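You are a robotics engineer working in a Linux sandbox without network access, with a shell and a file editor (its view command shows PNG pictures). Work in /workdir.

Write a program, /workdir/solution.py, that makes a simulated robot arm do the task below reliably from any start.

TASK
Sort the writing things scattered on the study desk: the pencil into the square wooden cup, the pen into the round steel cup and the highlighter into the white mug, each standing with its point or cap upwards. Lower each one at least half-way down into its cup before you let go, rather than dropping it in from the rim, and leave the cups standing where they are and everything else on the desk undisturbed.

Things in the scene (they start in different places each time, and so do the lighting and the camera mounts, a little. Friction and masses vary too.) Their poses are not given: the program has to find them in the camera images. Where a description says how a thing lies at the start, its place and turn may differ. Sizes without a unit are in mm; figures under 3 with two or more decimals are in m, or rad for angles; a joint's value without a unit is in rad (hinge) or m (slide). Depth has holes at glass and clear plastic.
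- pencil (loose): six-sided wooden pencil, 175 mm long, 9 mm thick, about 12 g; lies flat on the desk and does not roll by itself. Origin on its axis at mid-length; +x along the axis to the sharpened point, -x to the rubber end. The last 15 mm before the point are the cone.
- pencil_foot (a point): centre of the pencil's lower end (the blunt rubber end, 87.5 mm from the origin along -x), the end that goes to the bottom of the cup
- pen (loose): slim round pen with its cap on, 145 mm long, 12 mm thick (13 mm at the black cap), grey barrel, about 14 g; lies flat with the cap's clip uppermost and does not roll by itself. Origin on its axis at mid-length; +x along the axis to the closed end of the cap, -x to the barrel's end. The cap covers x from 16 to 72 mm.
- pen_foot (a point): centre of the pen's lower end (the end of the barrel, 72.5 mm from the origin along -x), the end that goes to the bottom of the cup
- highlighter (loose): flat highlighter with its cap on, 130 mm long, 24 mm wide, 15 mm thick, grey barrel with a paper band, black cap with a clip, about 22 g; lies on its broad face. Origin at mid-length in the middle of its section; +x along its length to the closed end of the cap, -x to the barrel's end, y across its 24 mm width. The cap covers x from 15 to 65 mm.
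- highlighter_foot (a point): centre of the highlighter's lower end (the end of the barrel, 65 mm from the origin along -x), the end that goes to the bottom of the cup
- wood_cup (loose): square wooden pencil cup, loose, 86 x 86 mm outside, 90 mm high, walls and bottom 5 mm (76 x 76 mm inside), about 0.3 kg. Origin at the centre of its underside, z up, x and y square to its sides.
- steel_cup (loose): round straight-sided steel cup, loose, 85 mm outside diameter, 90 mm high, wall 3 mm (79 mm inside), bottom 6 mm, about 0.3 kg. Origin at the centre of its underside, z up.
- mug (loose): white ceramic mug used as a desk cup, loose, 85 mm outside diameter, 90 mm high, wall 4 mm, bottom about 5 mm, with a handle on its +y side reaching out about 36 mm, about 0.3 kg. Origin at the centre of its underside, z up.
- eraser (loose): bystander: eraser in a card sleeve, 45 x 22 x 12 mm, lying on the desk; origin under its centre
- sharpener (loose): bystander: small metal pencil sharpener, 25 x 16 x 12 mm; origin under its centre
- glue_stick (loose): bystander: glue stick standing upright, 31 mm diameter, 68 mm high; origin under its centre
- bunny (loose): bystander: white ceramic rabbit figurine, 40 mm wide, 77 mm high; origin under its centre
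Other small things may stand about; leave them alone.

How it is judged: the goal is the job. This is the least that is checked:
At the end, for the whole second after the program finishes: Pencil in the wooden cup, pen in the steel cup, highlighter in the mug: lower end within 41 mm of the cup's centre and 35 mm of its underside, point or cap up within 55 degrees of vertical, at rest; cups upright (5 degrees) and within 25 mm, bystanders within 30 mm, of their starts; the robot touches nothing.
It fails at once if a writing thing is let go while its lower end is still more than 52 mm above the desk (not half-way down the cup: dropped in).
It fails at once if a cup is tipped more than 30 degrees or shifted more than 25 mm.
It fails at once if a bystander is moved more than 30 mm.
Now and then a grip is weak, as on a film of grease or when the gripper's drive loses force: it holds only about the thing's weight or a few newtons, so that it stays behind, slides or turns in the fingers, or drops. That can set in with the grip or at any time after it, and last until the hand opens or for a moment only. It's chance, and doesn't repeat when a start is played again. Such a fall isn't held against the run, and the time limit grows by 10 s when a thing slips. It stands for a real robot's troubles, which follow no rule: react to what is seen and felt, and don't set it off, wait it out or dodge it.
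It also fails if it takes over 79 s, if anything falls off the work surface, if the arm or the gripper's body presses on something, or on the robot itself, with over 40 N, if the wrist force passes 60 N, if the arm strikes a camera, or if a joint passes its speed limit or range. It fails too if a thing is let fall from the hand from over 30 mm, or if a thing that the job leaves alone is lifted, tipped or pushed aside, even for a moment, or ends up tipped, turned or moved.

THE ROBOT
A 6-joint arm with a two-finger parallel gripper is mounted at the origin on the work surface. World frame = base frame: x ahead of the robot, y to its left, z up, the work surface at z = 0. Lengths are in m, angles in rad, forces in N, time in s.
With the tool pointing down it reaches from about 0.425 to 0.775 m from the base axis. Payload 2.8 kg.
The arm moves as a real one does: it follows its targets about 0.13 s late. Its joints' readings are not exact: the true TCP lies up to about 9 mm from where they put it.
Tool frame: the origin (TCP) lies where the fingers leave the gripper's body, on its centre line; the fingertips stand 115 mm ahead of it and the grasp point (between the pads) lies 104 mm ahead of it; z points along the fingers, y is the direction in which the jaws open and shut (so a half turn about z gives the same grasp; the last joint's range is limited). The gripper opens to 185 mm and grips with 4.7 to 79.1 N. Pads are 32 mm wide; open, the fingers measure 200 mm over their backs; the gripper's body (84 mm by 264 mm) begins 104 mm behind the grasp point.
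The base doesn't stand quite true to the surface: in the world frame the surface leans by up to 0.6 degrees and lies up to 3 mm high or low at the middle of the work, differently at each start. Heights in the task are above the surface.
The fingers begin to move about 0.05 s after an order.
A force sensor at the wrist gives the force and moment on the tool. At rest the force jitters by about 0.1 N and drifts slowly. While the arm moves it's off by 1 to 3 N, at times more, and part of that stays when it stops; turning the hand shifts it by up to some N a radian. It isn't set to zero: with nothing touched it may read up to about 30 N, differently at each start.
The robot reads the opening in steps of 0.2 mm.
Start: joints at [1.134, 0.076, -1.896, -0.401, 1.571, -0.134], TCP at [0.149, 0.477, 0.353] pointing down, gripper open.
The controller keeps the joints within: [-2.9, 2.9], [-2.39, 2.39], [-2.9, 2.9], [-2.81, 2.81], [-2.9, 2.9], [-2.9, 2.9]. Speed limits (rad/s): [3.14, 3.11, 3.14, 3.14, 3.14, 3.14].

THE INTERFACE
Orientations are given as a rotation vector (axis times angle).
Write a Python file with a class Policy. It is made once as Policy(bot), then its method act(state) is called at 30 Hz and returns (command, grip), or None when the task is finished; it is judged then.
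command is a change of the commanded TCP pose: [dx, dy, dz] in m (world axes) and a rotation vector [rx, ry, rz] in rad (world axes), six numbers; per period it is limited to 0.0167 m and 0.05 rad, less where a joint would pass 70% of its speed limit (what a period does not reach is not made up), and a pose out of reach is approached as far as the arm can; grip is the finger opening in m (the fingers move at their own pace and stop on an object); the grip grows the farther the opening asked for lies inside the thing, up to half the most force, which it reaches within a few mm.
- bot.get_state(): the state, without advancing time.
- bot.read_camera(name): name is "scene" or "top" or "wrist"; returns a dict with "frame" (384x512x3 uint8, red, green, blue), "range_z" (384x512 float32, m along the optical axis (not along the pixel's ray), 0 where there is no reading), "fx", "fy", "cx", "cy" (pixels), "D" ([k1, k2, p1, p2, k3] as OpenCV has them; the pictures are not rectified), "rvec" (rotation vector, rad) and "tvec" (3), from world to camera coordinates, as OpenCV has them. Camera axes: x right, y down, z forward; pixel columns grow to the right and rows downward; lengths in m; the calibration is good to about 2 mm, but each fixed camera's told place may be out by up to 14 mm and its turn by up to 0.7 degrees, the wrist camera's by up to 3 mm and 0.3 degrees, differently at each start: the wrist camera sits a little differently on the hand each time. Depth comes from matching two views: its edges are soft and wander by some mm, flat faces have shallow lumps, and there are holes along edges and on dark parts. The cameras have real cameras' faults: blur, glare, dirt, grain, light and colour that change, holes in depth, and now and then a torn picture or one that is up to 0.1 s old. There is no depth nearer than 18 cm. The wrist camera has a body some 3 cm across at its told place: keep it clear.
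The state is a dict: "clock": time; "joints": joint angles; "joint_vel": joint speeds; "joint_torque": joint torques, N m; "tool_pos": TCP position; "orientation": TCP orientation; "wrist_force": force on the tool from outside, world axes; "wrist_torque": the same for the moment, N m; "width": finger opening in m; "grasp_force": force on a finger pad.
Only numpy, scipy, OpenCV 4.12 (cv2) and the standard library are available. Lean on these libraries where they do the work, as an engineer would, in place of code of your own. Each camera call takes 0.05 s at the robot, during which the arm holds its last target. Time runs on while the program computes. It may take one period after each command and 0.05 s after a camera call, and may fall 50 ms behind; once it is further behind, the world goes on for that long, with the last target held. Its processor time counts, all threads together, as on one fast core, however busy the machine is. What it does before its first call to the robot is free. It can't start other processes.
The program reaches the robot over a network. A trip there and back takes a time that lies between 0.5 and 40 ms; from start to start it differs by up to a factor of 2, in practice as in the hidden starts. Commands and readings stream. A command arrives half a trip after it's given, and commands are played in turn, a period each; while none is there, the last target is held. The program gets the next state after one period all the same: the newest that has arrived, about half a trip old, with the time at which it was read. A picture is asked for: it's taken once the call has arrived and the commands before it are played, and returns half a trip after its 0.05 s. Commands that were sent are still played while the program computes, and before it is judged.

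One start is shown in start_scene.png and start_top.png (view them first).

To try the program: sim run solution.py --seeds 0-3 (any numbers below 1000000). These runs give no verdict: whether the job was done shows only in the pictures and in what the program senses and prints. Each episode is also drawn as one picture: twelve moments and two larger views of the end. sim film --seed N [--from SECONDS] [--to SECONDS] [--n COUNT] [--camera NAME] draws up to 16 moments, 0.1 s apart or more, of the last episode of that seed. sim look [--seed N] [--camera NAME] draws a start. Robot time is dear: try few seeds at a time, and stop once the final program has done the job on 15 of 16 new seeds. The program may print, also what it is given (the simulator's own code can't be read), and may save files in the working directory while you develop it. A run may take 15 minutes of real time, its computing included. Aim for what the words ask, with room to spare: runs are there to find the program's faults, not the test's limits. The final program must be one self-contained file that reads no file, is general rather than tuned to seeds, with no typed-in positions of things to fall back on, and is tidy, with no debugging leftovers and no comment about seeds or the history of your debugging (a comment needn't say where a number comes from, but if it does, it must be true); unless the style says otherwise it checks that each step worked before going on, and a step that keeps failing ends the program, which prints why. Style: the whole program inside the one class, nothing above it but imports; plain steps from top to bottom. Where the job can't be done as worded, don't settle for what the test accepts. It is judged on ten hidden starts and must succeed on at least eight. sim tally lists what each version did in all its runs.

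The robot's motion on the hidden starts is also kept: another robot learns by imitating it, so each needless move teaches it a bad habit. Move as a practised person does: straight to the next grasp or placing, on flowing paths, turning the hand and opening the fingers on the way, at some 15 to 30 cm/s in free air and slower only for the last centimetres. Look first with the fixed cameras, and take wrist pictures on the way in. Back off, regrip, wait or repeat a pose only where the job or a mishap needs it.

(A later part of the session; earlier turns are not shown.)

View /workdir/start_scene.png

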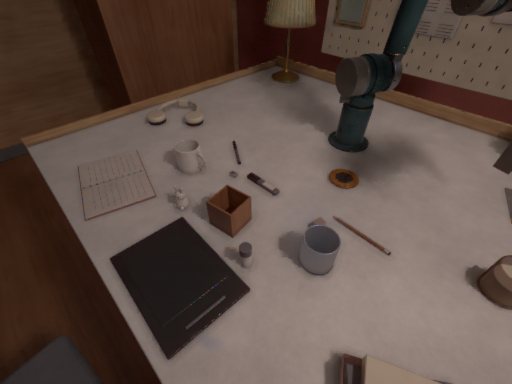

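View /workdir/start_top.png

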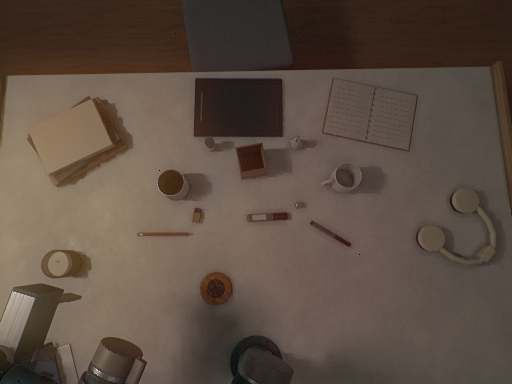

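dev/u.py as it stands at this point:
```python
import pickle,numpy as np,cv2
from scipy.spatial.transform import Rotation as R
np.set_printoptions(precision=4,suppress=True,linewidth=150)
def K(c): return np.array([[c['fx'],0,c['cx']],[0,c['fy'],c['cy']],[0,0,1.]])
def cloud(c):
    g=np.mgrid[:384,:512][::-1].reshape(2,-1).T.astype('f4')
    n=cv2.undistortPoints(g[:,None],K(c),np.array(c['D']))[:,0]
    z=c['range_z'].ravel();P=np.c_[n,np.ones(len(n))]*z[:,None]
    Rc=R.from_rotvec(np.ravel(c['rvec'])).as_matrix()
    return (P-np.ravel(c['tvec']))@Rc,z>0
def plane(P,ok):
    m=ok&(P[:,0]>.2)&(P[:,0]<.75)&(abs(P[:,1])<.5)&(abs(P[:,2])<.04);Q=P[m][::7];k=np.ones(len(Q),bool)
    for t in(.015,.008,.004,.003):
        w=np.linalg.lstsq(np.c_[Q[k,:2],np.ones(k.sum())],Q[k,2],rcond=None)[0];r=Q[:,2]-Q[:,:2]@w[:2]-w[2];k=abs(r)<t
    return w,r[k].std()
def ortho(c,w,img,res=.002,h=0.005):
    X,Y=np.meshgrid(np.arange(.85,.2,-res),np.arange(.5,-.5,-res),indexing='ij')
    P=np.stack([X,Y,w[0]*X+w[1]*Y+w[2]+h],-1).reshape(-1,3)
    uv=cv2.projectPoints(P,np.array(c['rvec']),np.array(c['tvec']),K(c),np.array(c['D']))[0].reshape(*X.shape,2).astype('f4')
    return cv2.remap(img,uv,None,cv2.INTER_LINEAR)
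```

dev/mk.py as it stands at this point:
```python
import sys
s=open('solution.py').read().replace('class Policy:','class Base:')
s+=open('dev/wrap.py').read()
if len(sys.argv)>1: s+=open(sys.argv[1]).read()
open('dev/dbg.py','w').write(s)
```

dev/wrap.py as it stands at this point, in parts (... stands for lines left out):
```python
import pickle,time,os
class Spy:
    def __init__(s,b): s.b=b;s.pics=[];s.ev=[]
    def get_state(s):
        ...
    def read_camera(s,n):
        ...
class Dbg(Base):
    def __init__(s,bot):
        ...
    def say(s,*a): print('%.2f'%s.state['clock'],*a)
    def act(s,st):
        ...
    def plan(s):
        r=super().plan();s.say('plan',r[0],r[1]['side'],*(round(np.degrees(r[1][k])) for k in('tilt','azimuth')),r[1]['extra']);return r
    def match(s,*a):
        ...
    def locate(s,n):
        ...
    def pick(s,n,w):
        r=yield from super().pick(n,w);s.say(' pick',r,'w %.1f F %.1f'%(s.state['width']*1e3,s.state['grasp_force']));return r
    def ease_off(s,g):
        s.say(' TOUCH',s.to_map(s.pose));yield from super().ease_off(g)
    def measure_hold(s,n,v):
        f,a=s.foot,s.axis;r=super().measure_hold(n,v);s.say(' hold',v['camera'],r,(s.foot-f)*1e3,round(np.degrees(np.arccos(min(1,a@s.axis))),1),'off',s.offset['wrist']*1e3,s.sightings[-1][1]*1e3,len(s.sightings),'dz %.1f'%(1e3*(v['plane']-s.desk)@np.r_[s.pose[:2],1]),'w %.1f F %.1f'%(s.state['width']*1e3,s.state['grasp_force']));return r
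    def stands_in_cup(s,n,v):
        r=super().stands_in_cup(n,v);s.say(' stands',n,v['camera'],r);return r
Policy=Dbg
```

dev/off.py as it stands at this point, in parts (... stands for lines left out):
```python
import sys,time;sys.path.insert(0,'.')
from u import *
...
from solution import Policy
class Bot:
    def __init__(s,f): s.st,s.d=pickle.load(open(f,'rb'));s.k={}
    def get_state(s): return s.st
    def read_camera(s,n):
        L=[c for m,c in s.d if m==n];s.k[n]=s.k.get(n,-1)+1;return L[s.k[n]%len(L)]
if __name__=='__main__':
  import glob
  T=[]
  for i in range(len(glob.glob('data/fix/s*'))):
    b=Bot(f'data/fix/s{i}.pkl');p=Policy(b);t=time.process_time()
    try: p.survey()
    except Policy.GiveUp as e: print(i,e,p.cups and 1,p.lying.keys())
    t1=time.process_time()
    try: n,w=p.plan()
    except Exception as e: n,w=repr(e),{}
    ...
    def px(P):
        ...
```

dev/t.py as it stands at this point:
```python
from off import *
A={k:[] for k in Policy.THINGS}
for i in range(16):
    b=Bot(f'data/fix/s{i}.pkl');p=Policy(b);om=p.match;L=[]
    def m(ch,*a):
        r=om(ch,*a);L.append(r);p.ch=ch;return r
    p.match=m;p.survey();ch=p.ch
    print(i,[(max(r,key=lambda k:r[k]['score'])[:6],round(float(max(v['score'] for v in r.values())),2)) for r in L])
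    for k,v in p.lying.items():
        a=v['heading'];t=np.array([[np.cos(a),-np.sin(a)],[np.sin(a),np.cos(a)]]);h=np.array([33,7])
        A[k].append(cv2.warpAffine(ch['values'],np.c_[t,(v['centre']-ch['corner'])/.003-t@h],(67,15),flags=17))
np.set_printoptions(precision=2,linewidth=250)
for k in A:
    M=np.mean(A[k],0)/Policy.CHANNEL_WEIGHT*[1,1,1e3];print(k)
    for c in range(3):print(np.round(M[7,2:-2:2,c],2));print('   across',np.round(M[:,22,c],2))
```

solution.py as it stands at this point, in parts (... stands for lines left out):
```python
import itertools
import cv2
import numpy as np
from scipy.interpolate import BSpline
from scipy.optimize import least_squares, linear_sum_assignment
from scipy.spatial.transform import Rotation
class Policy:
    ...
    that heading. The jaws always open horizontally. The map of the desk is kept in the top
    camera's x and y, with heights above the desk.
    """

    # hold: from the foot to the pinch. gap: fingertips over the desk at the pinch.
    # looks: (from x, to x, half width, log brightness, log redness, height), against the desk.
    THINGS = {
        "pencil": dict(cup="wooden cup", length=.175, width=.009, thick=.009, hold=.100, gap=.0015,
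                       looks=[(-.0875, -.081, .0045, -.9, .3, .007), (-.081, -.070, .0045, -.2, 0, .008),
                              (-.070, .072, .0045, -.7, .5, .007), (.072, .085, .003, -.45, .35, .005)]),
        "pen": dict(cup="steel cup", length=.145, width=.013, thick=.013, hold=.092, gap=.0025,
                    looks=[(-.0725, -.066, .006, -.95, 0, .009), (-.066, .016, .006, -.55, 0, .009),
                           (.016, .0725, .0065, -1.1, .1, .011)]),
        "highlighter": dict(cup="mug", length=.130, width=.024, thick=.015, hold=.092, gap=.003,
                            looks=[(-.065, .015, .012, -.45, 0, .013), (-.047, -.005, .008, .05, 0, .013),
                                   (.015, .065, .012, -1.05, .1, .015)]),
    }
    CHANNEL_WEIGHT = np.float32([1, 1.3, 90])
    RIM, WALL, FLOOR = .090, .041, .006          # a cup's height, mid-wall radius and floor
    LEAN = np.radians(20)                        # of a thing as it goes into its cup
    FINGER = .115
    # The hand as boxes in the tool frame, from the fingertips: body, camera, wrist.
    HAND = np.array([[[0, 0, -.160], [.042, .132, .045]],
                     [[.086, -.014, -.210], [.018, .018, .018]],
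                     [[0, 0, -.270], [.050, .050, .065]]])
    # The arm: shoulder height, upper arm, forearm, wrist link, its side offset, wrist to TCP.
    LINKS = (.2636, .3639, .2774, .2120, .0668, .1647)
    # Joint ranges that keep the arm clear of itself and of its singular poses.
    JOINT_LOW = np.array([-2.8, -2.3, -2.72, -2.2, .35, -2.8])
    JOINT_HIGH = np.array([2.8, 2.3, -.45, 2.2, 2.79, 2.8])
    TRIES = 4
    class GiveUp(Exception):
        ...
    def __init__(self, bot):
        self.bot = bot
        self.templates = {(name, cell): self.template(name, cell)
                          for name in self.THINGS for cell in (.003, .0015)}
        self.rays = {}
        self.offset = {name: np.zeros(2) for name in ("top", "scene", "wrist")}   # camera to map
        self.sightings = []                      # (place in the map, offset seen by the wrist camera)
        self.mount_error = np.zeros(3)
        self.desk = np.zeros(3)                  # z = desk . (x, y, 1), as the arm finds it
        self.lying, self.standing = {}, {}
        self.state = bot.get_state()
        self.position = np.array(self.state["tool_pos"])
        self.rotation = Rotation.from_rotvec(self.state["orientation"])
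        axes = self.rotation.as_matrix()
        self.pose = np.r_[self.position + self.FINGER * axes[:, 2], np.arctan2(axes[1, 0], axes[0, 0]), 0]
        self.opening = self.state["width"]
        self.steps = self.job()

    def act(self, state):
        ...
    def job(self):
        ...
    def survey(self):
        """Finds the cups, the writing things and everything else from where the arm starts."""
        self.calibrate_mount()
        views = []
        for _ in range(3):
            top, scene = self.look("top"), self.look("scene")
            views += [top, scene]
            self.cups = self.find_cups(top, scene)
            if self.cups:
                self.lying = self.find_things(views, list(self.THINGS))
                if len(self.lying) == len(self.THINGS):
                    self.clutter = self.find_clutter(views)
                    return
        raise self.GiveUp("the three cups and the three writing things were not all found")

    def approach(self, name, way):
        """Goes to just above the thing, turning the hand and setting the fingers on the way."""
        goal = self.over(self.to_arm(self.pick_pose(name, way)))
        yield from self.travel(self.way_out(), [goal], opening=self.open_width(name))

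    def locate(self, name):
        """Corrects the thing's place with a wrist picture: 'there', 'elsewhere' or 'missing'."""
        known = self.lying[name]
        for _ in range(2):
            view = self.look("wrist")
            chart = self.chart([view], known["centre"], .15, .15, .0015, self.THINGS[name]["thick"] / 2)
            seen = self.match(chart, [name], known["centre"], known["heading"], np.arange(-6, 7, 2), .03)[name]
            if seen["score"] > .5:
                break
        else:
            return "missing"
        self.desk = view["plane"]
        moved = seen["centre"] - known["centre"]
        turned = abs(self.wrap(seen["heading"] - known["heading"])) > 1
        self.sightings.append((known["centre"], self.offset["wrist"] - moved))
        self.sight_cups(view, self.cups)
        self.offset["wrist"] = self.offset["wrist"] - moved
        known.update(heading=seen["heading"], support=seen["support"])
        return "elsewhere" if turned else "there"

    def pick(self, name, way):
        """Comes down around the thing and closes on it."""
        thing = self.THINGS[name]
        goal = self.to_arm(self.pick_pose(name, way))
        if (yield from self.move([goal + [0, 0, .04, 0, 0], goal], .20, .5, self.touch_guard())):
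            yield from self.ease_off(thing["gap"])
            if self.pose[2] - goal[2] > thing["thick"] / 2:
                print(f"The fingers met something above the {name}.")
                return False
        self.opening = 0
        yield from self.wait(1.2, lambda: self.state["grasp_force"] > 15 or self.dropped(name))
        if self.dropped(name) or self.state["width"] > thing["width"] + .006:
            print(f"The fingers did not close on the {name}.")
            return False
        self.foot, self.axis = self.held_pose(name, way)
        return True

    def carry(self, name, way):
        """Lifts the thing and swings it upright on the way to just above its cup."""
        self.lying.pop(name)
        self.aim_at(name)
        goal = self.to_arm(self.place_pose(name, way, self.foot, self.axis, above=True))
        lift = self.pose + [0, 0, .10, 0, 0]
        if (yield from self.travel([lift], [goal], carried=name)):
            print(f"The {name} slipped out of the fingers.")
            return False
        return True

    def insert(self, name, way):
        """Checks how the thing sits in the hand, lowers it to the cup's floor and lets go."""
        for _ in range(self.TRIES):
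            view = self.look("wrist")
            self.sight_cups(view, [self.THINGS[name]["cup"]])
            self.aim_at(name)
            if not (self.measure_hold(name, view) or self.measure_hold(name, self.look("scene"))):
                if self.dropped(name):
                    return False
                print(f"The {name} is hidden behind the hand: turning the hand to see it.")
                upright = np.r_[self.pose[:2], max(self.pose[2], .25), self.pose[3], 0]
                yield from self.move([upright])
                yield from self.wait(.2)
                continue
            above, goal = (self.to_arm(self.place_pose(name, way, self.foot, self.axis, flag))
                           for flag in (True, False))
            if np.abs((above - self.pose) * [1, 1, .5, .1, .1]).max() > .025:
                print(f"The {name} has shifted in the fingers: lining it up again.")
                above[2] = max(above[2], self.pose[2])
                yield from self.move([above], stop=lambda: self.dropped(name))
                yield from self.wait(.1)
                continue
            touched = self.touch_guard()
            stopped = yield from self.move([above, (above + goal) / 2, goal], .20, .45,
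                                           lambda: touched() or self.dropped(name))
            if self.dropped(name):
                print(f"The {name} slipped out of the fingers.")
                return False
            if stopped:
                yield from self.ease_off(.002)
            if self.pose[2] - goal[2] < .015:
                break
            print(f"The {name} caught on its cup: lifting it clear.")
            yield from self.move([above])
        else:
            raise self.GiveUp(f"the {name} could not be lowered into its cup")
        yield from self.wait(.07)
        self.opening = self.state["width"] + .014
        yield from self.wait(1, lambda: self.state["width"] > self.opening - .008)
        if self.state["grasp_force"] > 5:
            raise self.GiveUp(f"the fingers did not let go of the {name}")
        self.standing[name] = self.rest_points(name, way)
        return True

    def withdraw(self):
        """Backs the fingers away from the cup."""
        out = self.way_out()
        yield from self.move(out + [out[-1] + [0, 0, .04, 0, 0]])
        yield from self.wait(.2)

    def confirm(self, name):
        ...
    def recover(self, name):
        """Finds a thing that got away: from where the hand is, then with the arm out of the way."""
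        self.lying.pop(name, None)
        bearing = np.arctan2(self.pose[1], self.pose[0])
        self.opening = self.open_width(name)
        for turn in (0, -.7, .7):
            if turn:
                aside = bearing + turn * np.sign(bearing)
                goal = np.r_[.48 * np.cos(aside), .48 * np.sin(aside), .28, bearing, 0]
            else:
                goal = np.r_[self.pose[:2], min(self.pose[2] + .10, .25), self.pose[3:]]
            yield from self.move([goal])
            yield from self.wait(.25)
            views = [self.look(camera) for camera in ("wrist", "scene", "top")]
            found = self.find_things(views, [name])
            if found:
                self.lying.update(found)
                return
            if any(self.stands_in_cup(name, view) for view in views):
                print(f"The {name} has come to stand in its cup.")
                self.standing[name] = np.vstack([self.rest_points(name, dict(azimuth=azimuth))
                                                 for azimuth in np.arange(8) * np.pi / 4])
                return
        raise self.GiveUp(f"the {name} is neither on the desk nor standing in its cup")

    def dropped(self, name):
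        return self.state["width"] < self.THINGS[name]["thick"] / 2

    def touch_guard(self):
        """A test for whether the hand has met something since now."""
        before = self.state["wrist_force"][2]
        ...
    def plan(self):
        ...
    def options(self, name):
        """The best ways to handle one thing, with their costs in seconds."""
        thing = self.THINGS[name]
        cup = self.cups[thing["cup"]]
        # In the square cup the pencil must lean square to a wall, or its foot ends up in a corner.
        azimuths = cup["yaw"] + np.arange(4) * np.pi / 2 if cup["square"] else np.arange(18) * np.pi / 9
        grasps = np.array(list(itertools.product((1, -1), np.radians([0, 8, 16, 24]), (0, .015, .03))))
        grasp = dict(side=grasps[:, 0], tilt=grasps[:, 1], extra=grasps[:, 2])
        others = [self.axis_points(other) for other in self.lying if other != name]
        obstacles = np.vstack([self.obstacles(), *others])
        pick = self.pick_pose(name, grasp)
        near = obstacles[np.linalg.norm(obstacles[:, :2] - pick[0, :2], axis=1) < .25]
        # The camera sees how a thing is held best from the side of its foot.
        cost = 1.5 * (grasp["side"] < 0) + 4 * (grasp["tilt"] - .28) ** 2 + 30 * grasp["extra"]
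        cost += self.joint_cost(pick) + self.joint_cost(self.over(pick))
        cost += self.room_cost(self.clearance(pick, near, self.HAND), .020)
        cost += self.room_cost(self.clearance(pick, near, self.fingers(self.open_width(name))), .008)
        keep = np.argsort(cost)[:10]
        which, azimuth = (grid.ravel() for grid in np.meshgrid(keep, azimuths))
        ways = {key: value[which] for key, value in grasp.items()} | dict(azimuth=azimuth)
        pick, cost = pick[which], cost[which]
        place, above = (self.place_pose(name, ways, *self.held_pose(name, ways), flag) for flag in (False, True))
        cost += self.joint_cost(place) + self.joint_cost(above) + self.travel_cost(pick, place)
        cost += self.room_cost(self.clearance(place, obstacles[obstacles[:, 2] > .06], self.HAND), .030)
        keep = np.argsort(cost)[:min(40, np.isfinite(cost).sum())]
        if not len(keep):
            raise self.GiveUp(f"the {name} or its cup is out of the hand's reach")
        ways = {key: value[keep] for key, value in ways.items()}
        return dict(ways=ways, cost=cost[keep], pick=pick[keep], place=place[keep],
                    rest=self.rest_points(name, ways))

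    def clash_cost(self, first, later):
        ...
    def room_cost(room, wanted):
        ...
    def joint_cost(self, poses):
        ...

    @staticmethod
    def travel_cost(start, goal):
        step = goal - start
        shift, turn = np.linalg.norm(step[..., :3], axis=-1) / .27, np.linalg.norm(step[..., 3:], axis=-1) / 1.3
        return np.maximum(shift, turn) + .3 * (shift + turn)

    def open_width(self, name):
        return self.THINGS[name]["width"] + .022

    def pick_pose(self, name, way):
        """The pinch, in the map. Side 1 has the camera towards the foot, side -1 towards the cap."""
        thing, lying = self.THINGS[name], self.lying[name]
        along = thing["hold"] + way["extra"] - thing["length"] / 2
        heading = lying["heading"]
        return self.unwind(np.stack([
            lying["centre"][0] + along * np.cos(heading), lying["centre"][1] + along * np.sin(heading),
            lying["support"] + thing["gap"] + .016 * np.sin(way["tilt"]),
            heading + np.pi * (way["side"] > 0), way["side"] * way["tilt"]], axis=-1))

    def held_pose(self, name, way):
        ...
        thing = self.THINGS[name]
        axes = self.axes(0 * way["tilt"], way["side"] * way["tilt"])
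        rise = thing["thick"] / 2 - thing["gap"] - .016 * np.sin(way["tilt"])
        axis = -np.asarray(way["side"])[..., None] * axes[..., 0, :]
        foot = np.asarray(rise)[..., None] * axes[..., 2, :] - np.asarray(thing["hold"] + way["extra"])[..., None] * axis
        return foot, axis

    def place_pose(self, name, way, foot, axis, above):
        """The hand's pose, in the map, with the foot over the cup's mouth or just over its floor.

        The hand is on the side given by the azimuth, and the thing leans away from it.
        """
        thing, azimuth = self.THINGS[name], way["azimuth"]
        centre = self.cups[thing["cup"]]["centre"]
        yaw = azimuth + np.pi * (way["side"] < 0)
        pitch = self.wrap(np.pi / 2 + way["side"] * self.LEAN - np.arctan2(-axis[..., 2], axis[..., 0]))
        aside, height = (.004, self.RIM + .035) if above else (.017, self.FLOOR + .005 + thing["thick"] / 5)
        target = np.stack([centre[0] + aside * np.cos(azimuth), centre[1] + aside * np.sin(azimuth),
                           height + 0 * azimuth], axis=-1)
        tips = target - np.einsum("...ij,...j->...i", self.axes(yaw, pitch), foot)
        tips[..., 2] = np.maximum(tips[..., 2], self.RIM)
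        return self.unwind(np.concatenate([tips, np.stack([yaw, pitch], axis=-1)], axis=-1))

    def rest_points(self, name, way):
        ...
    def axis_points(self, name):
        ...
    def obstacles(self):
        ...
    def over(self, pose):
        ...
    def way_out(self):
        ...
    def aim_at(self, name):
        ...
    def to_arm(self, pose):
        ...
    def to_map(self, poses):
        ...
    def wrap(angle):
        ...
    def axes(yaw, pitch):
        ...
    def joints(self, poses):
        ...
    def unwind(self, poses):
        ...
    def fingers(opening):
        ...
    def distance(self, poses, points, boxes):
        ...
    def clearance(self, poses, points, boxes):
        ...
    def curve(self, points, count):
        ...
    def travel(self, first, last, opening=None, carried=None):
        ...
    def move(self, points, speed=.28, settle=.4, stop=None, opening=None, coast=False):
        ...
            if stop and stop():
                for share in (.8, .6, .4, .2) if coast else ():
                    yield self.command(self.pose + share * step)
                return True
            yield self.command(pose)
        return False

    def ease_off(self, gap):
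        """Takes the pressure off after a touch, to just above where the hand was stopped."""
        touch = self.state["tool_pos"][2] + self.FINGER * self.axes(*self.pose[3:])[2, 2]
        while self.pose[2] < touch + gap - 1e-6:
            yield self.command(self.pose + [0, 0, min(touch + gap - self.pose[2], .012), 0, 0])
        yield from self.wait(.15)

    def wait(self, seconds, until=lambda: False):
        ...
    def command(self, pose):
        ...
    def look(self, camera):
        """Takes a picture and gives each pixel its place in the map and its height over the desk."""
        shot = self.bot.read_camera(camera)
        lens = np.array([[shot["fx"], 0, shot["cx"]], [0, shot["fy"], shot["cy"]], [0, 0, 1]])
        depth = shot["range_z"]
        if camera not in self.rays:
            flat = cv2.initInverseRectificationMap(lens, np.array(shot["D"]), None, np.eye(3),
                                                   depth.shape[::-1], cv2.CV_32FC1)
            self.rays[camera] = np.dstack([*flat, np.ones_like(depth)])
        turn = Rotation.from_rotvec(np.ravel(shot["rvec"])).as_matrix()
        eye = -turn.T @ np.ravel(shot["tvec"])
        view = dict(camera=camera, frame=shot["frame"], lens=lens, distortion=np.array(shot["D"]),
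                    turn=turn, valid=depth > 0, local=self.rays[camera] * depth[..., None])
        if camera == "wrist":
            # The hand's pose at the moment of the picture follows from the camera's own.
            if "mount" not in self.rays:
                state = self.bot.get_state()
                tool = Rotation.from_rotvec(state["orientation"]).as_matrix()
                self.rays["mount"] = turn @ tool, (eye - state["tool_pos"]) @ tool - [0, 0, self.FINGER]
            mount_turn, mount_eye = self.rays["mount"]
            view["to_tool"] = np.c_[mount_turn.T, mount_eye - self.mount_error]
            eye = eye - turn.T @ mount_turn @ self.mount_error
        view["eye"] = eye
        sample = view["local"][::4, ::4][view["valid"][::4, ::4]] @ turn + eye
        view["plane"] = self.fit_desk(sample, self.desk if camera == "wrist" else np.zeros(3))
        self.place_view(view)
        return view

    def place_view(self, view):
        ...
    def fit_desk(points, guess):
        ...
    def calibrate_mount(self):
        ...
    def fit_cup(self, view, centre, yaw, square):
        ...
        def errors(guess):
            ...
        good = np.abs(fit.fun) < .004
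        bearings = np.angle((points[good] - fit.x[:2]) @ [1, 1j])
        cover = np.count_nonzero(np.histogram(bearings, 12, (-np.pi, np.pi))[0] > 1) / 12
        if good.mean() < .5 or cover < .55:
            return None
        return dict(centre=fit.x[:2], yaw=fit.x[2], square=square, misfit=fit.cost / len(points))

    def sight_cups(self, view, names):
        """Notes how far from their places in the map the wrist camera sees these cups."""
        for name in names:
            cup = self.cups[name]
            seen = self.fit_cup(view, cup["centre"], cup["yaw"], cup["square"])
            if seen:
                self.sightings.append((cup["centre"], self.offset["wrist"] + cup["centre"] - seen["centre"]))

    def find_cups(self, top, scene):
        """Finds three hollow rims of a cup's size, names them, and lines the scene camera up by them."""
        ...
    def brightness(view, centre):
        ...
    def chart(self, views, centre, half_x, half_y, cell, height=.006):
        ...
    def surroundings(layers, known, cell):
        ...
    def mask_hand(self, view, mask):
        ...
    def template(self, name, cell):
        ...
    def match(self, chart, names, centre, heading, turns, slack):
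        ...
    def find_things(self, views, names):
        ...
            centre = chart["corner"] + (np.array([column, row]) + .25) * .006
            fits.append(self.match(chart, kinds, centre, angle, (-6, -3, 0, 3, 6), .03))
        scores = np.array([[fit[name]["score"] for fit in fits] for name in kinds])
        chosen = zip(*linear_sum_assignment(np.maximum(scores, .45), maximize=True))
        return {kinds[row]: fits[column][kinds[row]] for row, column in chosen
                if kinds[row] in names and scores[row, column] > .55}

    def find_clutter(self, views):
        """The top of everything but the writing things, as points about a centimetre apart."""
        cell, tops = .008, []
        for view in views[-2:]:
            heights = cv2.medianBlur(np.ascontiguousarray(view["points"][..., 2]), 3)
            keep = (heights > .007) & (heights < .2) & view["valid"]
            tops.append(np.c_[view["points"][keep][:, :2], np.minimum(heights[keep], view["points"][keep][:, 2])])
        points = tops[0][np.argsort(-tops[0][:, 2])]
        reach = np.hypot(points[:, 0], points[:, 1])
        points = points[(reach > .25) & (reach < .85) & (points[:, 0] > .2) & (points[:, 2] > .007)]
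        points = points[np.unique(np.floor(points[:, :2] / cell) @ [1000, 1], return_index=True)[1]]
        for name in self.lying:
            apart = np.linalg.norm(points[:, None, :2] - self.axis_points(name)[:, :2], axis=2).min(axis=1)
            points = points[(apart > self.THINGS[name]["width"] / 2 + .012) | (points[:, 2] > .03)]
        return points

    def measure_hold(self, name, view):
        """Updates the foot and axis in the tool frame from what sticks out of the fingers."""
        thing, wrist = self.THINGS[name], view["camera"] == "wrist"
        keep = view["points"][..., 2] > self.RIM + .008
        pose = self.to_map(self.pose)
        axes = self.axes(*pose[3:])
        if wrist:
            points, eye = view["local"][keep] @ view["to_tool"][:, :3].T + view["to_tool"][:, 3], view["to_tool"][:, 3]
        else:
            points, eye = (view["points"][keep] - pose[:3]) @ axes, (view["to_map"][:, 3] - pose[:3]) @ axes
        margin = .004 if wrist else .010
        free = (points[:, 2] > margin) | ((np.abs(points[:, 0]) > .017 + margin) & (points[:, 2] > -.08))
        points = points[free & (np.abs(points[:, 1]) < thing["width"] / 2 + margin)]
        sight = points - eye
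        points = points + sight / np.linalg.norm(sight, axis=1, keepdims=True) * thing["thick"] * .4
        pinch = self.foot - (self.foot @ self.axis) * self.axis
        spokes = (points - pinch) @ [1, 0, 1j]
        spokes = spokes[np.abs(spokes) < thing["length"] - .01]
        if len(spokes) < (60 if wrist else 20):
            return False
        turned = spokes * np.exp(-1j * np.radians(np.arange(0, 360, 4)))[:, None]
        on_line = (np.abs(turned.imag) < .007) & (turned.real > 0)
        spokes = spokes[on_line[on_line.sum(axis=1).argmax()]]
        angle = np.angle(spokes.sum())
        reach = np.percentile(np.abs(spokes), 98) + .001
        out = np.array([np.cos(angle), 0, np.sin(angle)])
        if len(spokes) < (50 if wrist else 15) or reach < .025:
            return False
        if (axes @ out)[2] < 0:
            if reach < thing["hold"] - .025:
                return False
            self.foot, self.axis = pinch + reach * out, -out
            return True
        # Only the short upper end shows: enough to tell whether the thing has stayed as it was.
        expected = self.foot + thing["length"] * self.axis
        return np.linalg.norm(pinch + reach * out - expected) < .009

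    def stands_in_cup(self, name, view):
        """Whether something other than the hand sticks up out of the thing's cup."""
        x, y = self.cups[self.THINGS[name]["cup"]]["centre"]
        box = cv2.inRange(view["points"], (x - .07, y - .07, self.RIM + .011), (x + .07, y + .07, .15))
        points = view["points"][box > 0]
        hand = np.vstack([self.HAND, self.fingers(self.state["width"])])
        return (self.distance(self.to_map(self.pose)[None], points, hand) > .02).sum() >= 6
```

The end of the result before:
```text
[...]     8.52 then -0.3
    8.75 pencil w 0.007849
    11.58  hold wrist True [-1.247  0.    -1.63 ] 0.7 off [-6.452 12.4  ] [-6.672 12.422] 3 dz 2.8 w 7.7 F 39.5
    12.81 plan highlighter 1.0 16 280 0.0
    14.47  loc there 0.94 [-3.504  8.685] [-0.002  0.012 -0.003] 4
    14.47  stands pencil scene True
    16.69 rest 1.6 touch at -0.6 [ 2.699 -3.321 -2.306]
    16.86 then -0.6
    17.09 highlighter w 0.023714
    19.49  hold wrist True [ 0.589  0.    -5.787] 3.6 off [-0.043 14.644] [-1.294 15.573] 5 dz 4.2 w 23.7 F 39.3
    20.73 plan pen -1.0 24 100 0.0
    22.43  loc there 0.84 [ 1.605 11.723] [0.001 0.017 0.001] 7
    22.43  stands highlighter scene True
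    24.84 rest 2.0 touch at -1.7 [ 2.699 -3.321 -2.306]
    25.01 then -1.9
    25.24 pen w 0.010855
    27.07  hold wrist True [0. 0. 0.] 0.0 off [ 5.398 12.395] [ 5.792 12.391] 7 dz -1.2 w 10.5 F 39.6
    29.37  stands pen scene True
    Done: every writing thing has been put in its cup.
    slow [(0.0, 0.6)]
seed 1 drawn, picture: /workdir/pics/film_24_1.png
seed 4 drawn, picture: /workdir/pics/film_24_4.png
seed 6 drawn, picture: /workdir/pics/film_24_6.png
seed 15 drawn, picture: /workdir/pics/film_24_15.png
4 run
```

```bash
cd /workdir; python3 - <<'E'
import sys;sys.path.insert(0,'dev')
from u import *
T=[]
for tag,idx in(('21127300',(-6,-5,-4)),('38134847',(-5,-4,-3)),('21634045',(-2,-1))):
    log,ev,info=pickle.load(open(f'data/run_{tag}.pkl','rb'))
    W=[c for n,c in ev if n=='wrist']
    T+=[W[i] for i in idx]
    if tag=='21127300':S=[c for n,c in ev if n=='scene'];T+=S[-5:-3]
T=[np.vstack([c['frame'][...,::-1],cv2.applyColorMap(np.clip((c['range_z']-.15)*(700 if c['fx']>300 else 400),0,255).astype('u1'),2)]) for c in T]
T=[T[i] for i in(1,2,3,4,5,7,8,9)]
cv2.imwrite('m.png',np.vstack([np.hstack(T[i:i+4]) for i in range(0,len(T),4)]))
E
```

View /workdir/m.png

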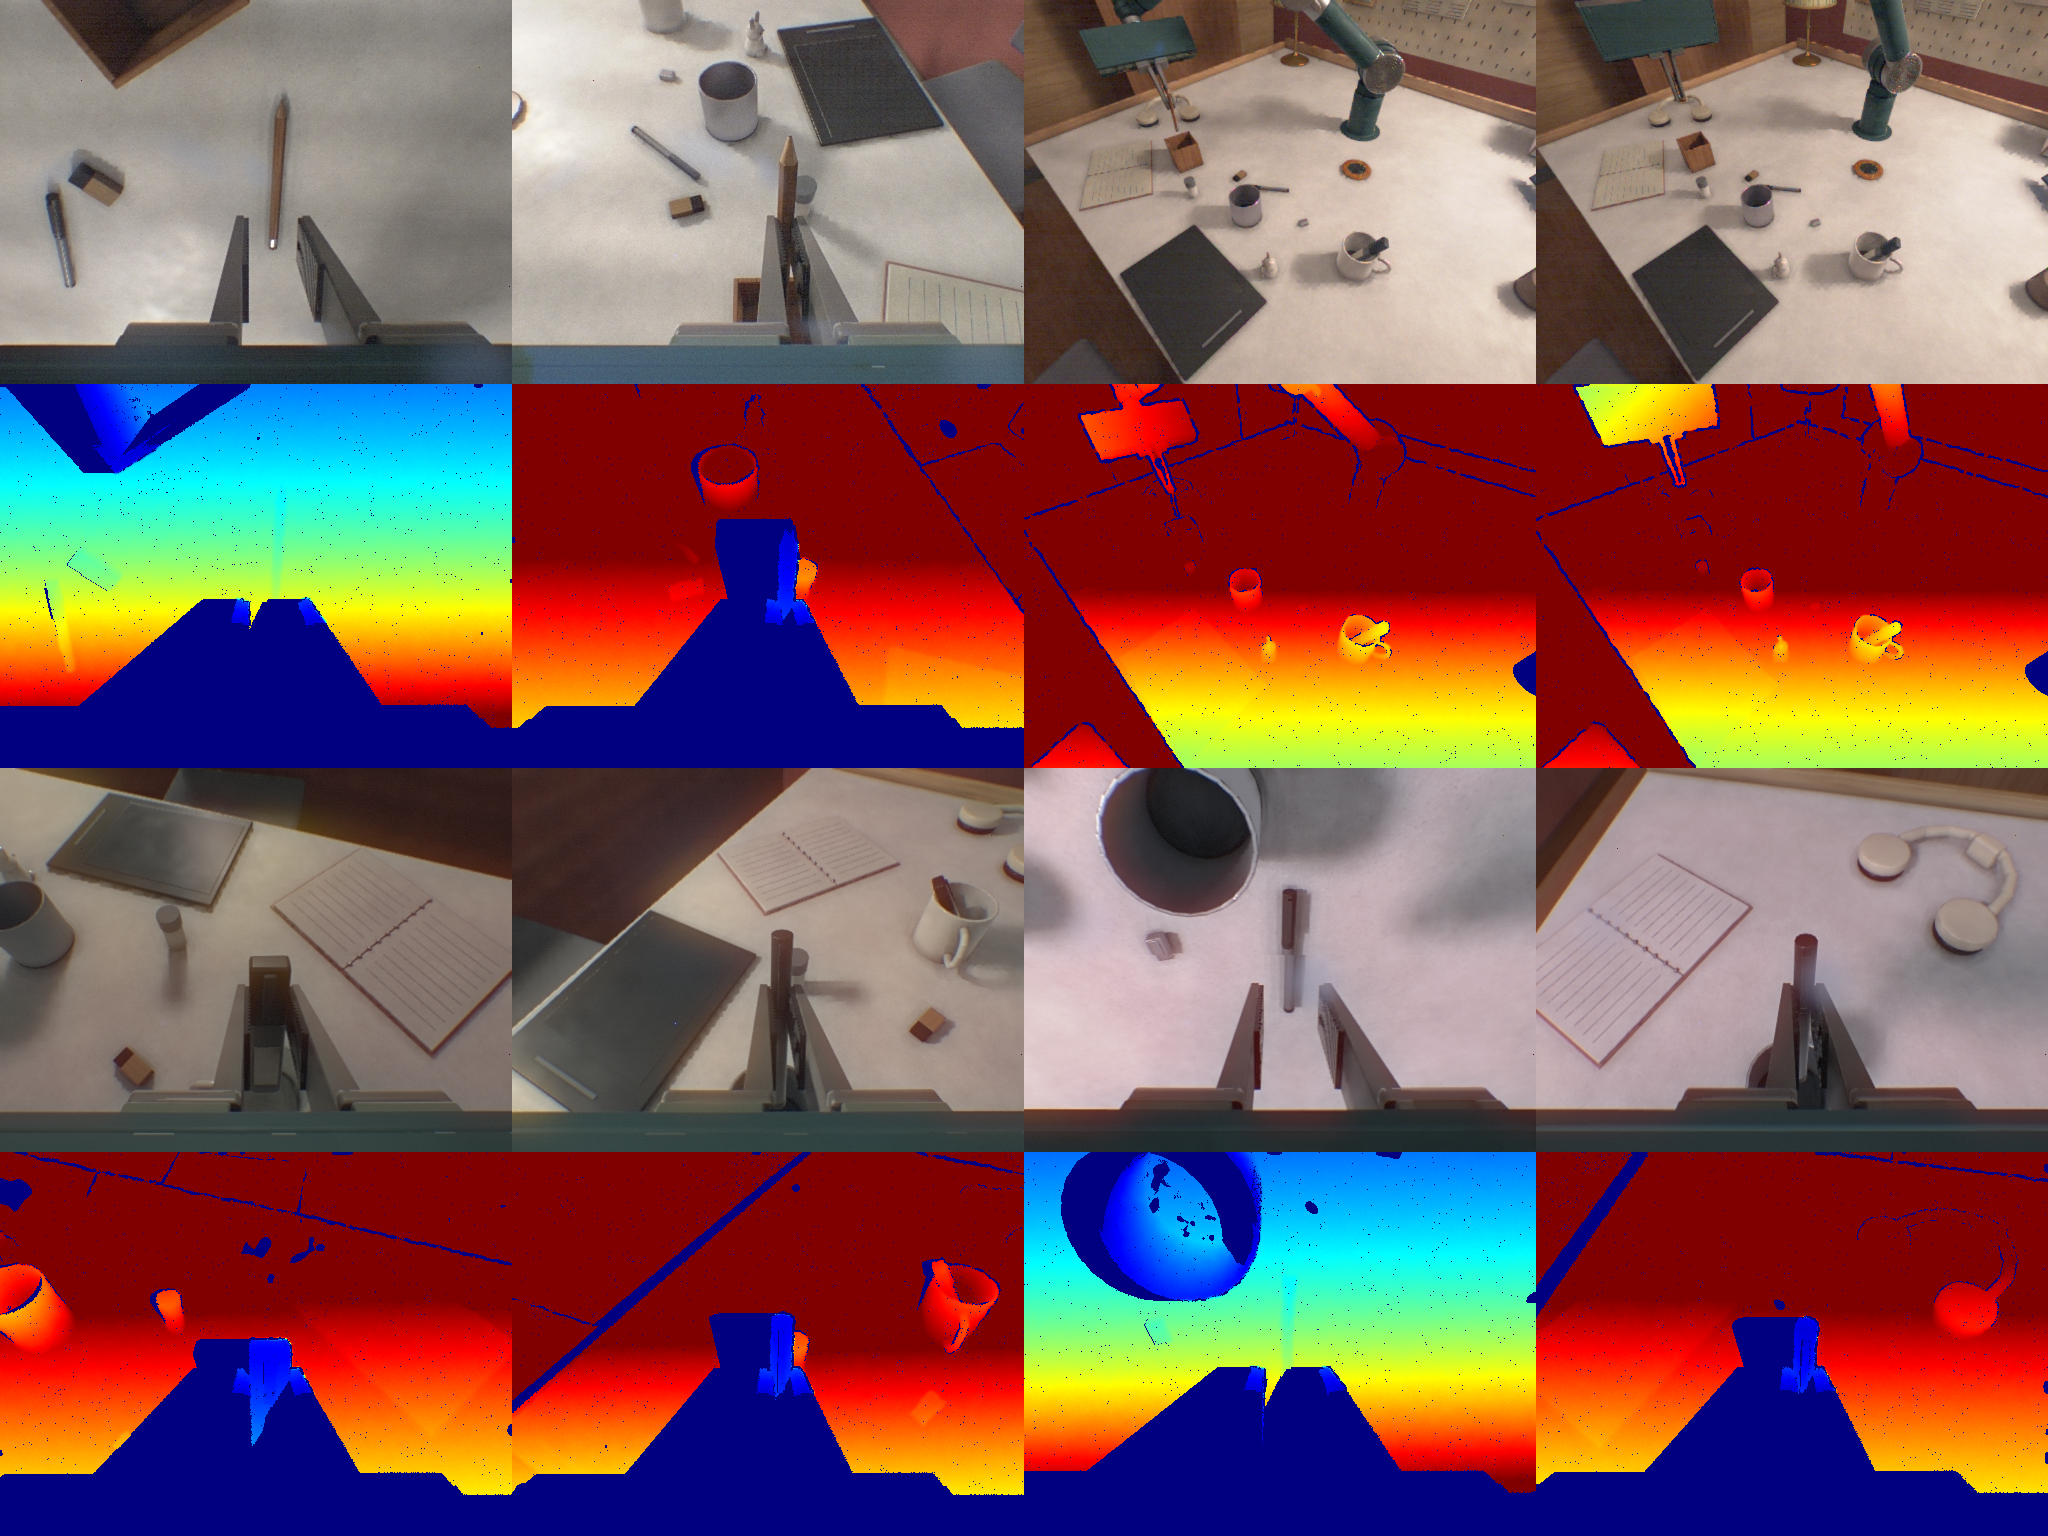

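```bash
cd /workdir; python3 - <<'E'
s=open('solution.py').read()
def rep(a,b):
    global s
    assert s.count(a)==1,a
    s=s.replace(a,b)
def between(a,b,new):
    global s
    i=s.index(a);j=s.index(b,i);s=s[:i]+new+s[j:]
rep("hold=.100, gap=.0015","hold=.100, gap=.0010");rep("hold=.092, gap=.0025","hold=.092, gap=.0012");rep("hold=.092, gap=.003","hold=.092, gap=.0025")
rep("    FINGER = .115\n","    FINGER = .115\n    STOPS_SHORT = .0016                          # how far above its target the arm rests after coming down\n")
rep("        self.mount_error = np.zeros(3)\n","        self.mount, self.mount_error = None, np.zeros(3)\n")
rep('''if "mount" not in self.rays:''','if self.mount is None:');rep('self.rays["mount"] = turn','self.mount = turn');rep('= self.rays["mount"]','= self.mount')
rep("self.open_width(name))\n\n    def locate","way[\"opening\"])\n\n    def locate")
between("    def pick(self","    def carry",'''    def pick(self, name, way):
        """Comes down around the thing and closes on it."""
        thing = self.THINGS[name]
        goal = self.to_arm(self.pick_pose(name, way)) - [0, 0, self.STOPS_SHORT, 0, 0]
        if (yield from self.move([goal + [0, 0, .04, 0, 0], goal], .20, .5, self.touch_guard())):
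            yield from self.ease_off()
            if self.pose[2] - goal[2] > thing["thick"] / 2 + .003:
                print(f"The fingers met something above the {name}.")
                return False
        yield from self.close_fingers()
        if self.state["grasp_force"] < 12 and not self.dropped(name):
            print(f"The grip on the {name} feels weak: gripping again.")
            yield from self.open_fingers(way["opening"])
            yield from self.close_fingers()
        if self.dropped(name) or self.state["width"] > thing["width"] + .006:
            print(f"The fingers did not close on the {name}.")
            return False
        self.foot, self.axis = self.held_pose(name, way)
        return True

''')
between("    def insert(self","    def withdraw",'''    def insert(self, name, way):
        """Checks how the thing sits in the hand, lowers it to the cup's floor and lets go."""
        for _ in range(self.TRIES):
            view = self.look("wrist")
            if self.dropped(name):
                print(f"The {name} slipped out of the fingers.")
                return False
            if abs((view["plane"] - self.desk) @ np.r_[self.pose[:2], 1]) < .008:
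                self.desk = view["plane"]
            self.sight_cups(view)
            self.aim_at(name)
            self.check_hold(name, way, view)
            # A thing that has swung down stays plumb until it is in the cup: it may be hanging loose.
            upwards = self.axes(*self.pose[3:]) @ self.axis
            lean = np.arctan2(-upwards[:2] @ [np.cos(way["azimuth"]), np.sin(way["azimuth"])], upwards[2])
            above = self.to_arm(self.place_pose(name, way, self.foot, self.axis, True, np.clip(lean, 0, self.LEAN)))
            goal = self.to_arm(self.place_pose(name, way, self.foot, self.axis, False, self.LEAN))
            if abs(above[4] - self.pose[4]) > .25 or above[2] > self.pose[2] + .02:
                print(f"The {name} has shifted in the fingers: lining it up again.")
                yield from self.move([above], stop=lambda: self.dropped(name))
                continue
            touched = self.touch_guard()
            entry = np.r_[above[:2], above[2] - .04, above[3:]]
            above[2] = min(above[2], self.pose[2]) - .005
            stopped = yield from self.move([above, entry, goal], .20, .45, lambda: touched() or self.dropped(name))
            if self.dropped(name):
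                print(f"The {name} slipped out of the fingers.")
                return False
            if stopped:
                yield from self.ease_off()
            if self.pose[2] - goal[2] < .02:
                break
            print(f"The {name} caught on its cup: lifting it clear.")
            yield from self.move([above])
        else:
            raise self.GiveUp(f"the {name} could not be lowered into its cup")
        yield from self.wait(.07)
        yield from self.open_fingers(self.state["width"] + .014)
        self.standing[name] = self.rest_points(name, way)
        return True

''')
rep("        self.opening = self.open_width(name)\n","        self.opening = self.THINGS[name][\"width\"] + .014\n")
rep("    def dropped(self",'''    def close_fingers(self):
        """Closes until the fingers have come to a stop."""
        self.opening = 0
        yield from self.wait(.15)
        for _ in range(30):
            before = self.state["width"]
            yield self.command(self.pose)
            if self.state["grasp_force"] > 15 or (abs(before - self.state["width"]) < 1e-4 and before < .03):
                break
        yield from self.wait(.1, lambda: self.state["grasp_force"] > 15)

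    def open_fingers(self, width):
        self.opening = width
        yield from self.wait(1, lambda: self.state["width"] > width - .008)
        if self.state["width"] <= width - .008:
            raise self.GiveUp("the fingers do not open")

    def dropped(self''')
between("        grasps = np.array(","        others = ",'''        grasps = itertools.product((1, -1), np.radians([0, 8, 16, 24]), (0, -.012, .012, .024), (.022, .012))
        side, tilt, extra, slack = np.array(list(grasps)).T
        grasp = dict(side=side, tilt=tilt, extra=extra, opening=thing["width"] + slack)
''')
between("        cost = 1.5 *","        keep = np.argsort(cost)[:10]",'''        cost = 2 * (side < 0) + 8 * (tilt - .25) ** 2 + 60 * np.abs(extra) + 100 * (slack.max() - slack)
        cost += self.joint_cost(pick) + self.joint_cost(self.over(pick))
        cost += self.room_cost(self.clearance(pick, near[near[:, 2] > .06], self.HAND), .020)
        near = near[np.linalg.norm(near[:, :2] - pick[0, :2], axis=1) < .12]
        for opening in np.unique(grasp["opening"]):
            these = grasp["opening"] == opening
            cost[these] += self.room_cost(self.clearance(pick[these], near, self.fingers(opening)), .006)
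''')
rep("        keep = np.argsort(cost)[:10]\n","""        # Of the grasps with the same side and tilt, only the best goes on.
        keep = cost.reshape(8, -1).argmin(axis=1) + np.arange(8) * len(cost) // 8
""")
rep("*self.held_pose(name, ways), flag) for flag in (False, True))","*self.held_pose(name, ways), flag, self.LEAN)\n                        for flag in (False, True))")
rep("self.foot, self.axis, above=True))","self.foot, self.axis, True, self.LEAN))")
rep("foot, axis, above):","foot, axis, above, lean):");rep('way["side"] * self.LEAN - np','way["side"] * lean - np')
rep("(.017, self.FLOOR + .005 +","(.016, self.FLOOR + .003 +")
between("    def open_width","    def pick_pose","")
rep("self.sight_cups(view, self.cups)","self.sight_cups(view)")
rep('''view, names):
        """Notes how far from their places in the map the wrist camera sees these cups."""
        for name in names:
            cup = self.cups[name]
''','''view):
        """Notes how far from their places in the map the wrist camera sees the cups."""
        for cup in self.cups.values():
''')
between("    def ease_off","    def wait",'''    def ease_off(self):
        """Takes the pressure off after a touch, by going back to where the hand was stopped."""
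        touch = self.state["tool_pos"][2] + self.FINGER * self.axes(*self.pose[3:])[2, 2]
        while self.pose[2] < touch - 1e-6:
            yield self.command(self.pose + [0, 0, min(touch - self.pose[2], .012), 0, 0])
        yield from self.wait(.15)

''')
rep("self.find_clutter(views)\n","self.find_clutter(top, scene)\n")
between("    def find_clutter","    def measure_hold",'''    def find_clutter(self, top, scene):
        """The top of everything but the writing things, as points about a centimetre apart."""
        tall = top["points"][(top["points"][..., 2] > .03) & (top["points"][..., 2] < .2)]
        chart = self.chart([top, scene], (.52, 0), .32, .66, .006)
        relief = cv2.GaussianBlur(chart["values"][..., 2], (0, 0), .7) / self.CHANNEL_WEIGHT[2]
        low = np.c_[np.argwhere(relief.T > .005) * chart["cell"] + chart["corner"], np.full((relief > .005).sum(), .012)]
        for name in self.lying:
            apart = np.linalg.norm(low[:, None, :2] - self.axis_points(name)[:, :2], axis=2).min(axis=1)
            low = low[apart > self.THINGS[name]["width"] / 2 + .012]
        points = np.vstack([tall[np.argsort(-tall[:, 2])], low])
        reach = np.hypot(points[:, 0], points[:, 1])
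        points = points[(reach > .25) & (reach < .85) & (points[:, 0] > .2)]
        return points[np.unique(np.floor(points[:, :2] / .008) @ [1000, 1], return_index=True)[1]]

    def check_hold(self, name, way, view):
        """Brings the foot and axis in the tool frame up to date, in case the thing has slipped."""
        if self.measure_hold(name, view):
            return
        pinch = self.foot - (self.foot @ self.axis) * self.axis
        spot = (pinch - way["side"] * .03 * self.axis - view["to_tool"][:, 3]) @ view["to_tool"][:, :3]
        column, row = np.int32((view["lens"] @ spot)[:2] / spot[2])
        seen_through = np.median(view["local"][row - 2:row + 3, column - 2:column + 3, 2]) > spot[2] + .05
        if seen_through and not self.measure_hold(name, self.look("scene")):
            # Held, gone from its place, and not in sight: it hangs in line with the fingers.
            self.axis = np.array([.17, 0, -.985])
            self.foot = pinch - np.linalg.norm(self.foot - pinch) * self.axis

''')
rep('"""Updates the foot and axis in the tool frame from what sticks out of the fingers."""','"""Reads the foot and axis from what sticks out of the fingers; False if too little shows."""')
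between("        # Only the short upper end","    def stands_in_cup",'''        if not wrist:
            return False
        # The short upper end shows only clear changes, and its tip may be too near to have depth.
        upper = thing["length"] - np.linalg.norm(self.foot - pinch)
        if (pinch + reach * out - eye) @ view["to_tool"][:, 2] > .19 and abs(reach - upper) > .008:
            upper = reach
        if out @ self.axis < np.cos(np.radians(9)):
            self.axis = out
        self.foot = pinch - (thing["length"] - upper) * self.axis
        return True

''')
open('solution.py','w').write(s)
w=open('dev/wrap.py').read()
w=w.replace("def ease_off(s,g)","def ease_off(s)").replace("ease_off(g)","ease_off()").replace("r[1]['extra'])","r[1]['extra'],round(r[1]['opening'],3))")
w=w.replace("Policy=Dbg","""    def job(s):
        yield from super().job()
        c=s.cups['wooden cup']['centre'];b=np.arctan2(c[1],c[0])
        g=s.unwind(np.r_[c-.075*np.array([np.cos(b),np.sin(b)]),.2,b,0]);s.opening=.15
        yield from s.move([s.pose+[0,0,.08,0,0],s.to_arm(g)+[0,0,.06,0,0],s.to_arm(g)]);yield from s.wait(.2)
        v=s.look('wrist');f=s.fit_cup(v,c,s.cups['wooden cup']['yaw'],True)
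        if f:
            P=v['points'][v['valid']];z=(P[:,:2]-f['centre'])@[1,1j]*np.exp(-1j*f['yaw']);h=P[:,2]
            m=((np.maximum(abs(z.real),abs(z.imag))<.031)&(h>.02)&(h<.1))|((abs(z)<.1)&(h>.1)&(h<.165))
            L=cv2.fitLine(np.float32(np.c_[z.real,z.imag,h][m]),cv2.DIST_WELSCH,.004,.001,.001).ravel();ft=L[3:]+L[:3]*(.012-L[5])/L[2]
            s.say('PENCIL foot',np.round(ft[:2]*1e3),'lean',round(np.degrees(np.arccos(abs(L[2])))))
Policy=Dbg""")
open('dev/wrap.py','w').write(w)
E
cat > dev/kin.py <<'E'
from off import *
import glob
for i in range(len(glob.glob('data/fix/s*'))):
    b=Bot(f'data/fix/s{i}.pkl');p=Policy(b);p.survey();out=[];Q=[];rises=[]
    oc=p.curve;cnt=[0]
    def curve(pts,n):
        cnt[0]+=n==30;return oc(pts,n)
    p.curve=curve
    def run(g,held=None):
        cnt[0]=0;P=[]
        for c,o in g:
            P.append(p.pose);assert np.linalg.norm(c[:3])<.0167 and np.linalg.norm(c[3:])<.05,c
        P=np.array(P);Q.append(p.joints(P));ob=p.obstacles();ob=ob[ob[:,2]>.04]
        return '%.1fs r%d c%d t%d'%(len(P)/30,cnt[0]-1,1e3*p.clearance(P,ob,p.HAND).min(),np.degrees(abs(P[-1,3]-P[0,3])))
    p.dropped=lambda n:False;p.sightings=[(np.zeros(2),np.zeros(2))]
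    while p.lying:
        n,w=p.plan();a=run(p.approach(n,w));g=p.pick_pose(n,w);d=run(p.move([g+[0,0,.04,0,0],g]));p.foot,p.axis=p.held_pose(n,w)
        c=run(p.carry(n,w));e=run(p.move([p.place_pose(n,w,p.foot,p.axis,False,p.LEAN)]));p.standing[n]=p.rest_points(n,w)
        out.append('%s %+d %d %.0f %.0f [%s|%s|%s|%s]'%(n[:4],w['side'],np.degrees(w['tilt'])+.5,w['extra']*1e3,w['opening']*1e3,a,d.split()[2],c,e.split()[2]))
    Q=np.vstack(Q);print(i,*out,'\n      ',np.round(Q.min(0)[2:],2),np.round(Q.max(0)[2:],2),np.round(abs(np.diff(Q,axis=0)).max()*30,2),len(p.clutter))
E
OMP_NUM_THREADS=1 python3 dev/kin.py
```

```text
0 pen -1 16 0 35 [1.5s r0 c51 t4|c49|2.8s r0 c49 t16|c81] penc +1 16 0 31 [1.3s r0 c81 t12|c80|2.1s r0 c80 t60|c69] high +1 8 0 46 [1.9s r0 c69 t77|c42|2.3s r0 c42 t89|c64] 
       [-2.54 -1.77  0.5  -2.2 ] [-1.32 -0.03  2.44 -0.13] 1.93 789
1 high -1 16 0 46 [2.3s r0 c140 t62|c31|2.2s r0 c32 t9|c84] pen -1 16 0 35 [1.7s r0 c84 t45|c26|2.3s r0 c26 t33|c49] penc +1 16 0 31 [1.8s r0 c49 t2|c105|1.9s r0 c105 t41|c54] 
       [-2.44 -1.83  0.65 -1.37] [-1.81 -0.33  2.5   2.03] 1.82 634
2 pen +1 8 -12 35 [1.5s r0 c119 t26|c75|3.2s r0 c75 t33|c54] high +1 16 0 46 [1.6s r0 c54 t3|c44|2.2s r0 c44 t3|c60] penc +1 8 0 31 [1.6s r0 c60 t36|c97|2.1s r0 c97 t65|c70] 
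       [-2.69 -2.04  0.5  -2.32] [-1.01  0.3   1.79 -0.13] 1.93 768
3 pen +1 16 0 35 [1.8s r0 c139 t47|c75|1.9s r0 c75 t19|c83] penc +1 24 0 31 [2.0s r0 c83 t2|c18|2.1s r0 c18 t6|c88] high -1 16 0 46 [1.3s r0 c88 t30|c48|1.9s r0 c48 t6|c66] 
       [-2.56 -2.01  0.73 -2.39] [-0.93  0.34  2.43 -0.13] 1.89 831
4 high -1 16 0 46 [1.5s r0 c150 t25|c45|2.3s r0 c45 t106|c69] penc +1 16 0 31 [1.6s r0 c69 t63|c20|1.7s r0 c20 t3|c58] pen +1 16 0 35 [1.6s r0 c58 t5|c33|1.7s r0 c33 t6|c85] 
       [-2.41 -1.48  0.64 -0.19] [-1.53 -0.21  2.51  2.28] 1.9 770
5 high +1 8 0 46 [1.6s r0 c120 t20|c61|2.2s r0 c61 t12|c26] pen +1 0 0 35 [1.7s r0 c26 t46|c46|2.6s r0 c46 t132|c64] penc -1 16 0 31 [1.5s r0 c64 t39|c44|3.0s r0 c44 t135|c70] 
       [-2.59 -1.76  0.64 -1.28] [-0.68  0.98  2.49  0.41] 1.91 695
6 high -1 16 0 46 [1.4s r2 c76 t37|c60|1.7s r0 c60 t9|c79] pen +1 16 0 35 [2.0s r0 c79 t5|c28|2.1s r0 c28 t65|c62] penc -1 16 0 31 [2.2s r1 c62 t102|c57|1.9s r0 c57 t61|c80] 
       [-2.09 -1.16  0.63 -2.6 ] [-0.16  1.    2.4   1.47] 1.98 687
7 pen -1 16 0 35 [1.4s r0 c82 t20|c69|2.3s r0 c69 t6|c86] high +1 16 0 46 [1.3s r0 c86 t3|c50|2.0s r0 c50 t3|c77] penc +1 16 0 31 [2.9s r0 c77 t2|c17|2.1s r0 c17 t69|c58] 
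       [-2.36 -1.06  0.74 -2.65] [-0.7   0.73  2.33 -0.13] 1.99 788
8 high +1 16 0 46 [1.9s r0 c146 t30|c74|2.6s r0 c74 t22|c57] pen -1 16 0 35 [2.2s r0 c57 t119|c22|3.2s r0 c22 t39|c83] penc +1 16 0 31 [1.7s r2 c83 t19|c21|1.7s r0 c21 t4|c81] 
       [-2.62 -1.65  0.63 -1.8 ] [-0.78  0.55  2.48  2.42] 1.99 777
9 high +1 16 0 46 [2.7s r0 c144 t32|c76|2.3s r0 c76 t79|c57] pen +1 8 0 35 [1.7s r0 c57 t2|c59|2.4s r0 c59 t36|c37] penc +1 16 0 31 [2.1s r0 c37 t12|c63|2.3s r0 c64 t77|c82] 
       [-2.66 -2.16  1.32 -1.17] [-0.69  0.7   2.47  2.41] 1.98 767
10 pen -1 16 0 35 [1.7s r1 c110 t24|c27|1.7s r0 c27 t2|c77] high +1 16 0 46 [2.2s r0 c78 t12|c55|1.7s r0 c55 t12|c69] penc +1 16 0 31 [2.3s r0 c69 t23|c44|1.7s r0 c44 t0|c67] 
       [-2.31 -1.22  0.63 -2.5 ] [-1.7  -0.21  2.51 -0.13] 1.4 855
11 high +1 16 0 46 [1.9s r0 c122 t100|c54|3.0s r0 c54 t92|c72] pen +1 16 0 35 [1.6s r0 c72 t22|c38|2.1s r0 c38 t42|c81] penc +1 16 0 31 [1.7s r0 c81 t53|c44|2.0s r0 c44 t42|c75] 
       [-2.63 -1.95  0.63 -2.69] [-0.75  0.66  1.84 -0.13] 1.93 728
12 pen +1 8 0 35 [1.6s r0 c148 t19|c116|2.0s r0 c116 t46|c73] high -1 16 0 46 [2.1s r1 c73 t99|c52|2.3s r0 c53 t79|c80] penc +1 16 0 31 [1.2s r0 c80 t22|c18|2.2s r2 c18 t19|c61] 
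       [-2.69 -2.02  0.64 -2.58] [-0.    1.08  2.31 -0.03] 2.06 853
13 pen +1 8 0 35 [1.4s r0 c124 t45|c125|2.3s r0 c125 t86|c55] high +1 16 0 46 [1.7s r0 c55 t25|c64|3.0s r0 c64 t165|c56] penc +1 8 0 31 [1.5s r0 c56 t36|c33|2.1s r0 c33 t16|c45] 
       [-2.61 -1.93  0.5  -2.69] [-0.77  0.57  2.52  1.86] 1.98 746
14 penc +1 24 0 31 [2.1s r0 c154 t138|c83|3.2s r0 c83 t29|c89] pen +1 8 0 35 [1.6s r0 c55 t31|c28|3.0s r0 c28 t66|c38] high +1 8 0 46 [2.4s r0 c38 t109|c64|1.8s r0 c64 t29|c30] 
       [-2.63 -1.78  0.58 -1.36] [-0.78  0.67  2.51  2.1 ] 1.98 920
15 penc +1 16 0 31 [2.5s r0 c140 t25|c63|2.9s r0 c63 t139|c78] high +1 16 0 46 [1.7s r0 c59 t22|c59|2.4s r0 c71 t9|c62] pen -1 16 0 35 [1.7s r0 c62 t45|c28|1.8s r0 c28 t45|c61] 
       [-2.69 -2.06  0.74 -1.18] [-0.74  0.64  2.5   2.08] 1.97 778
```

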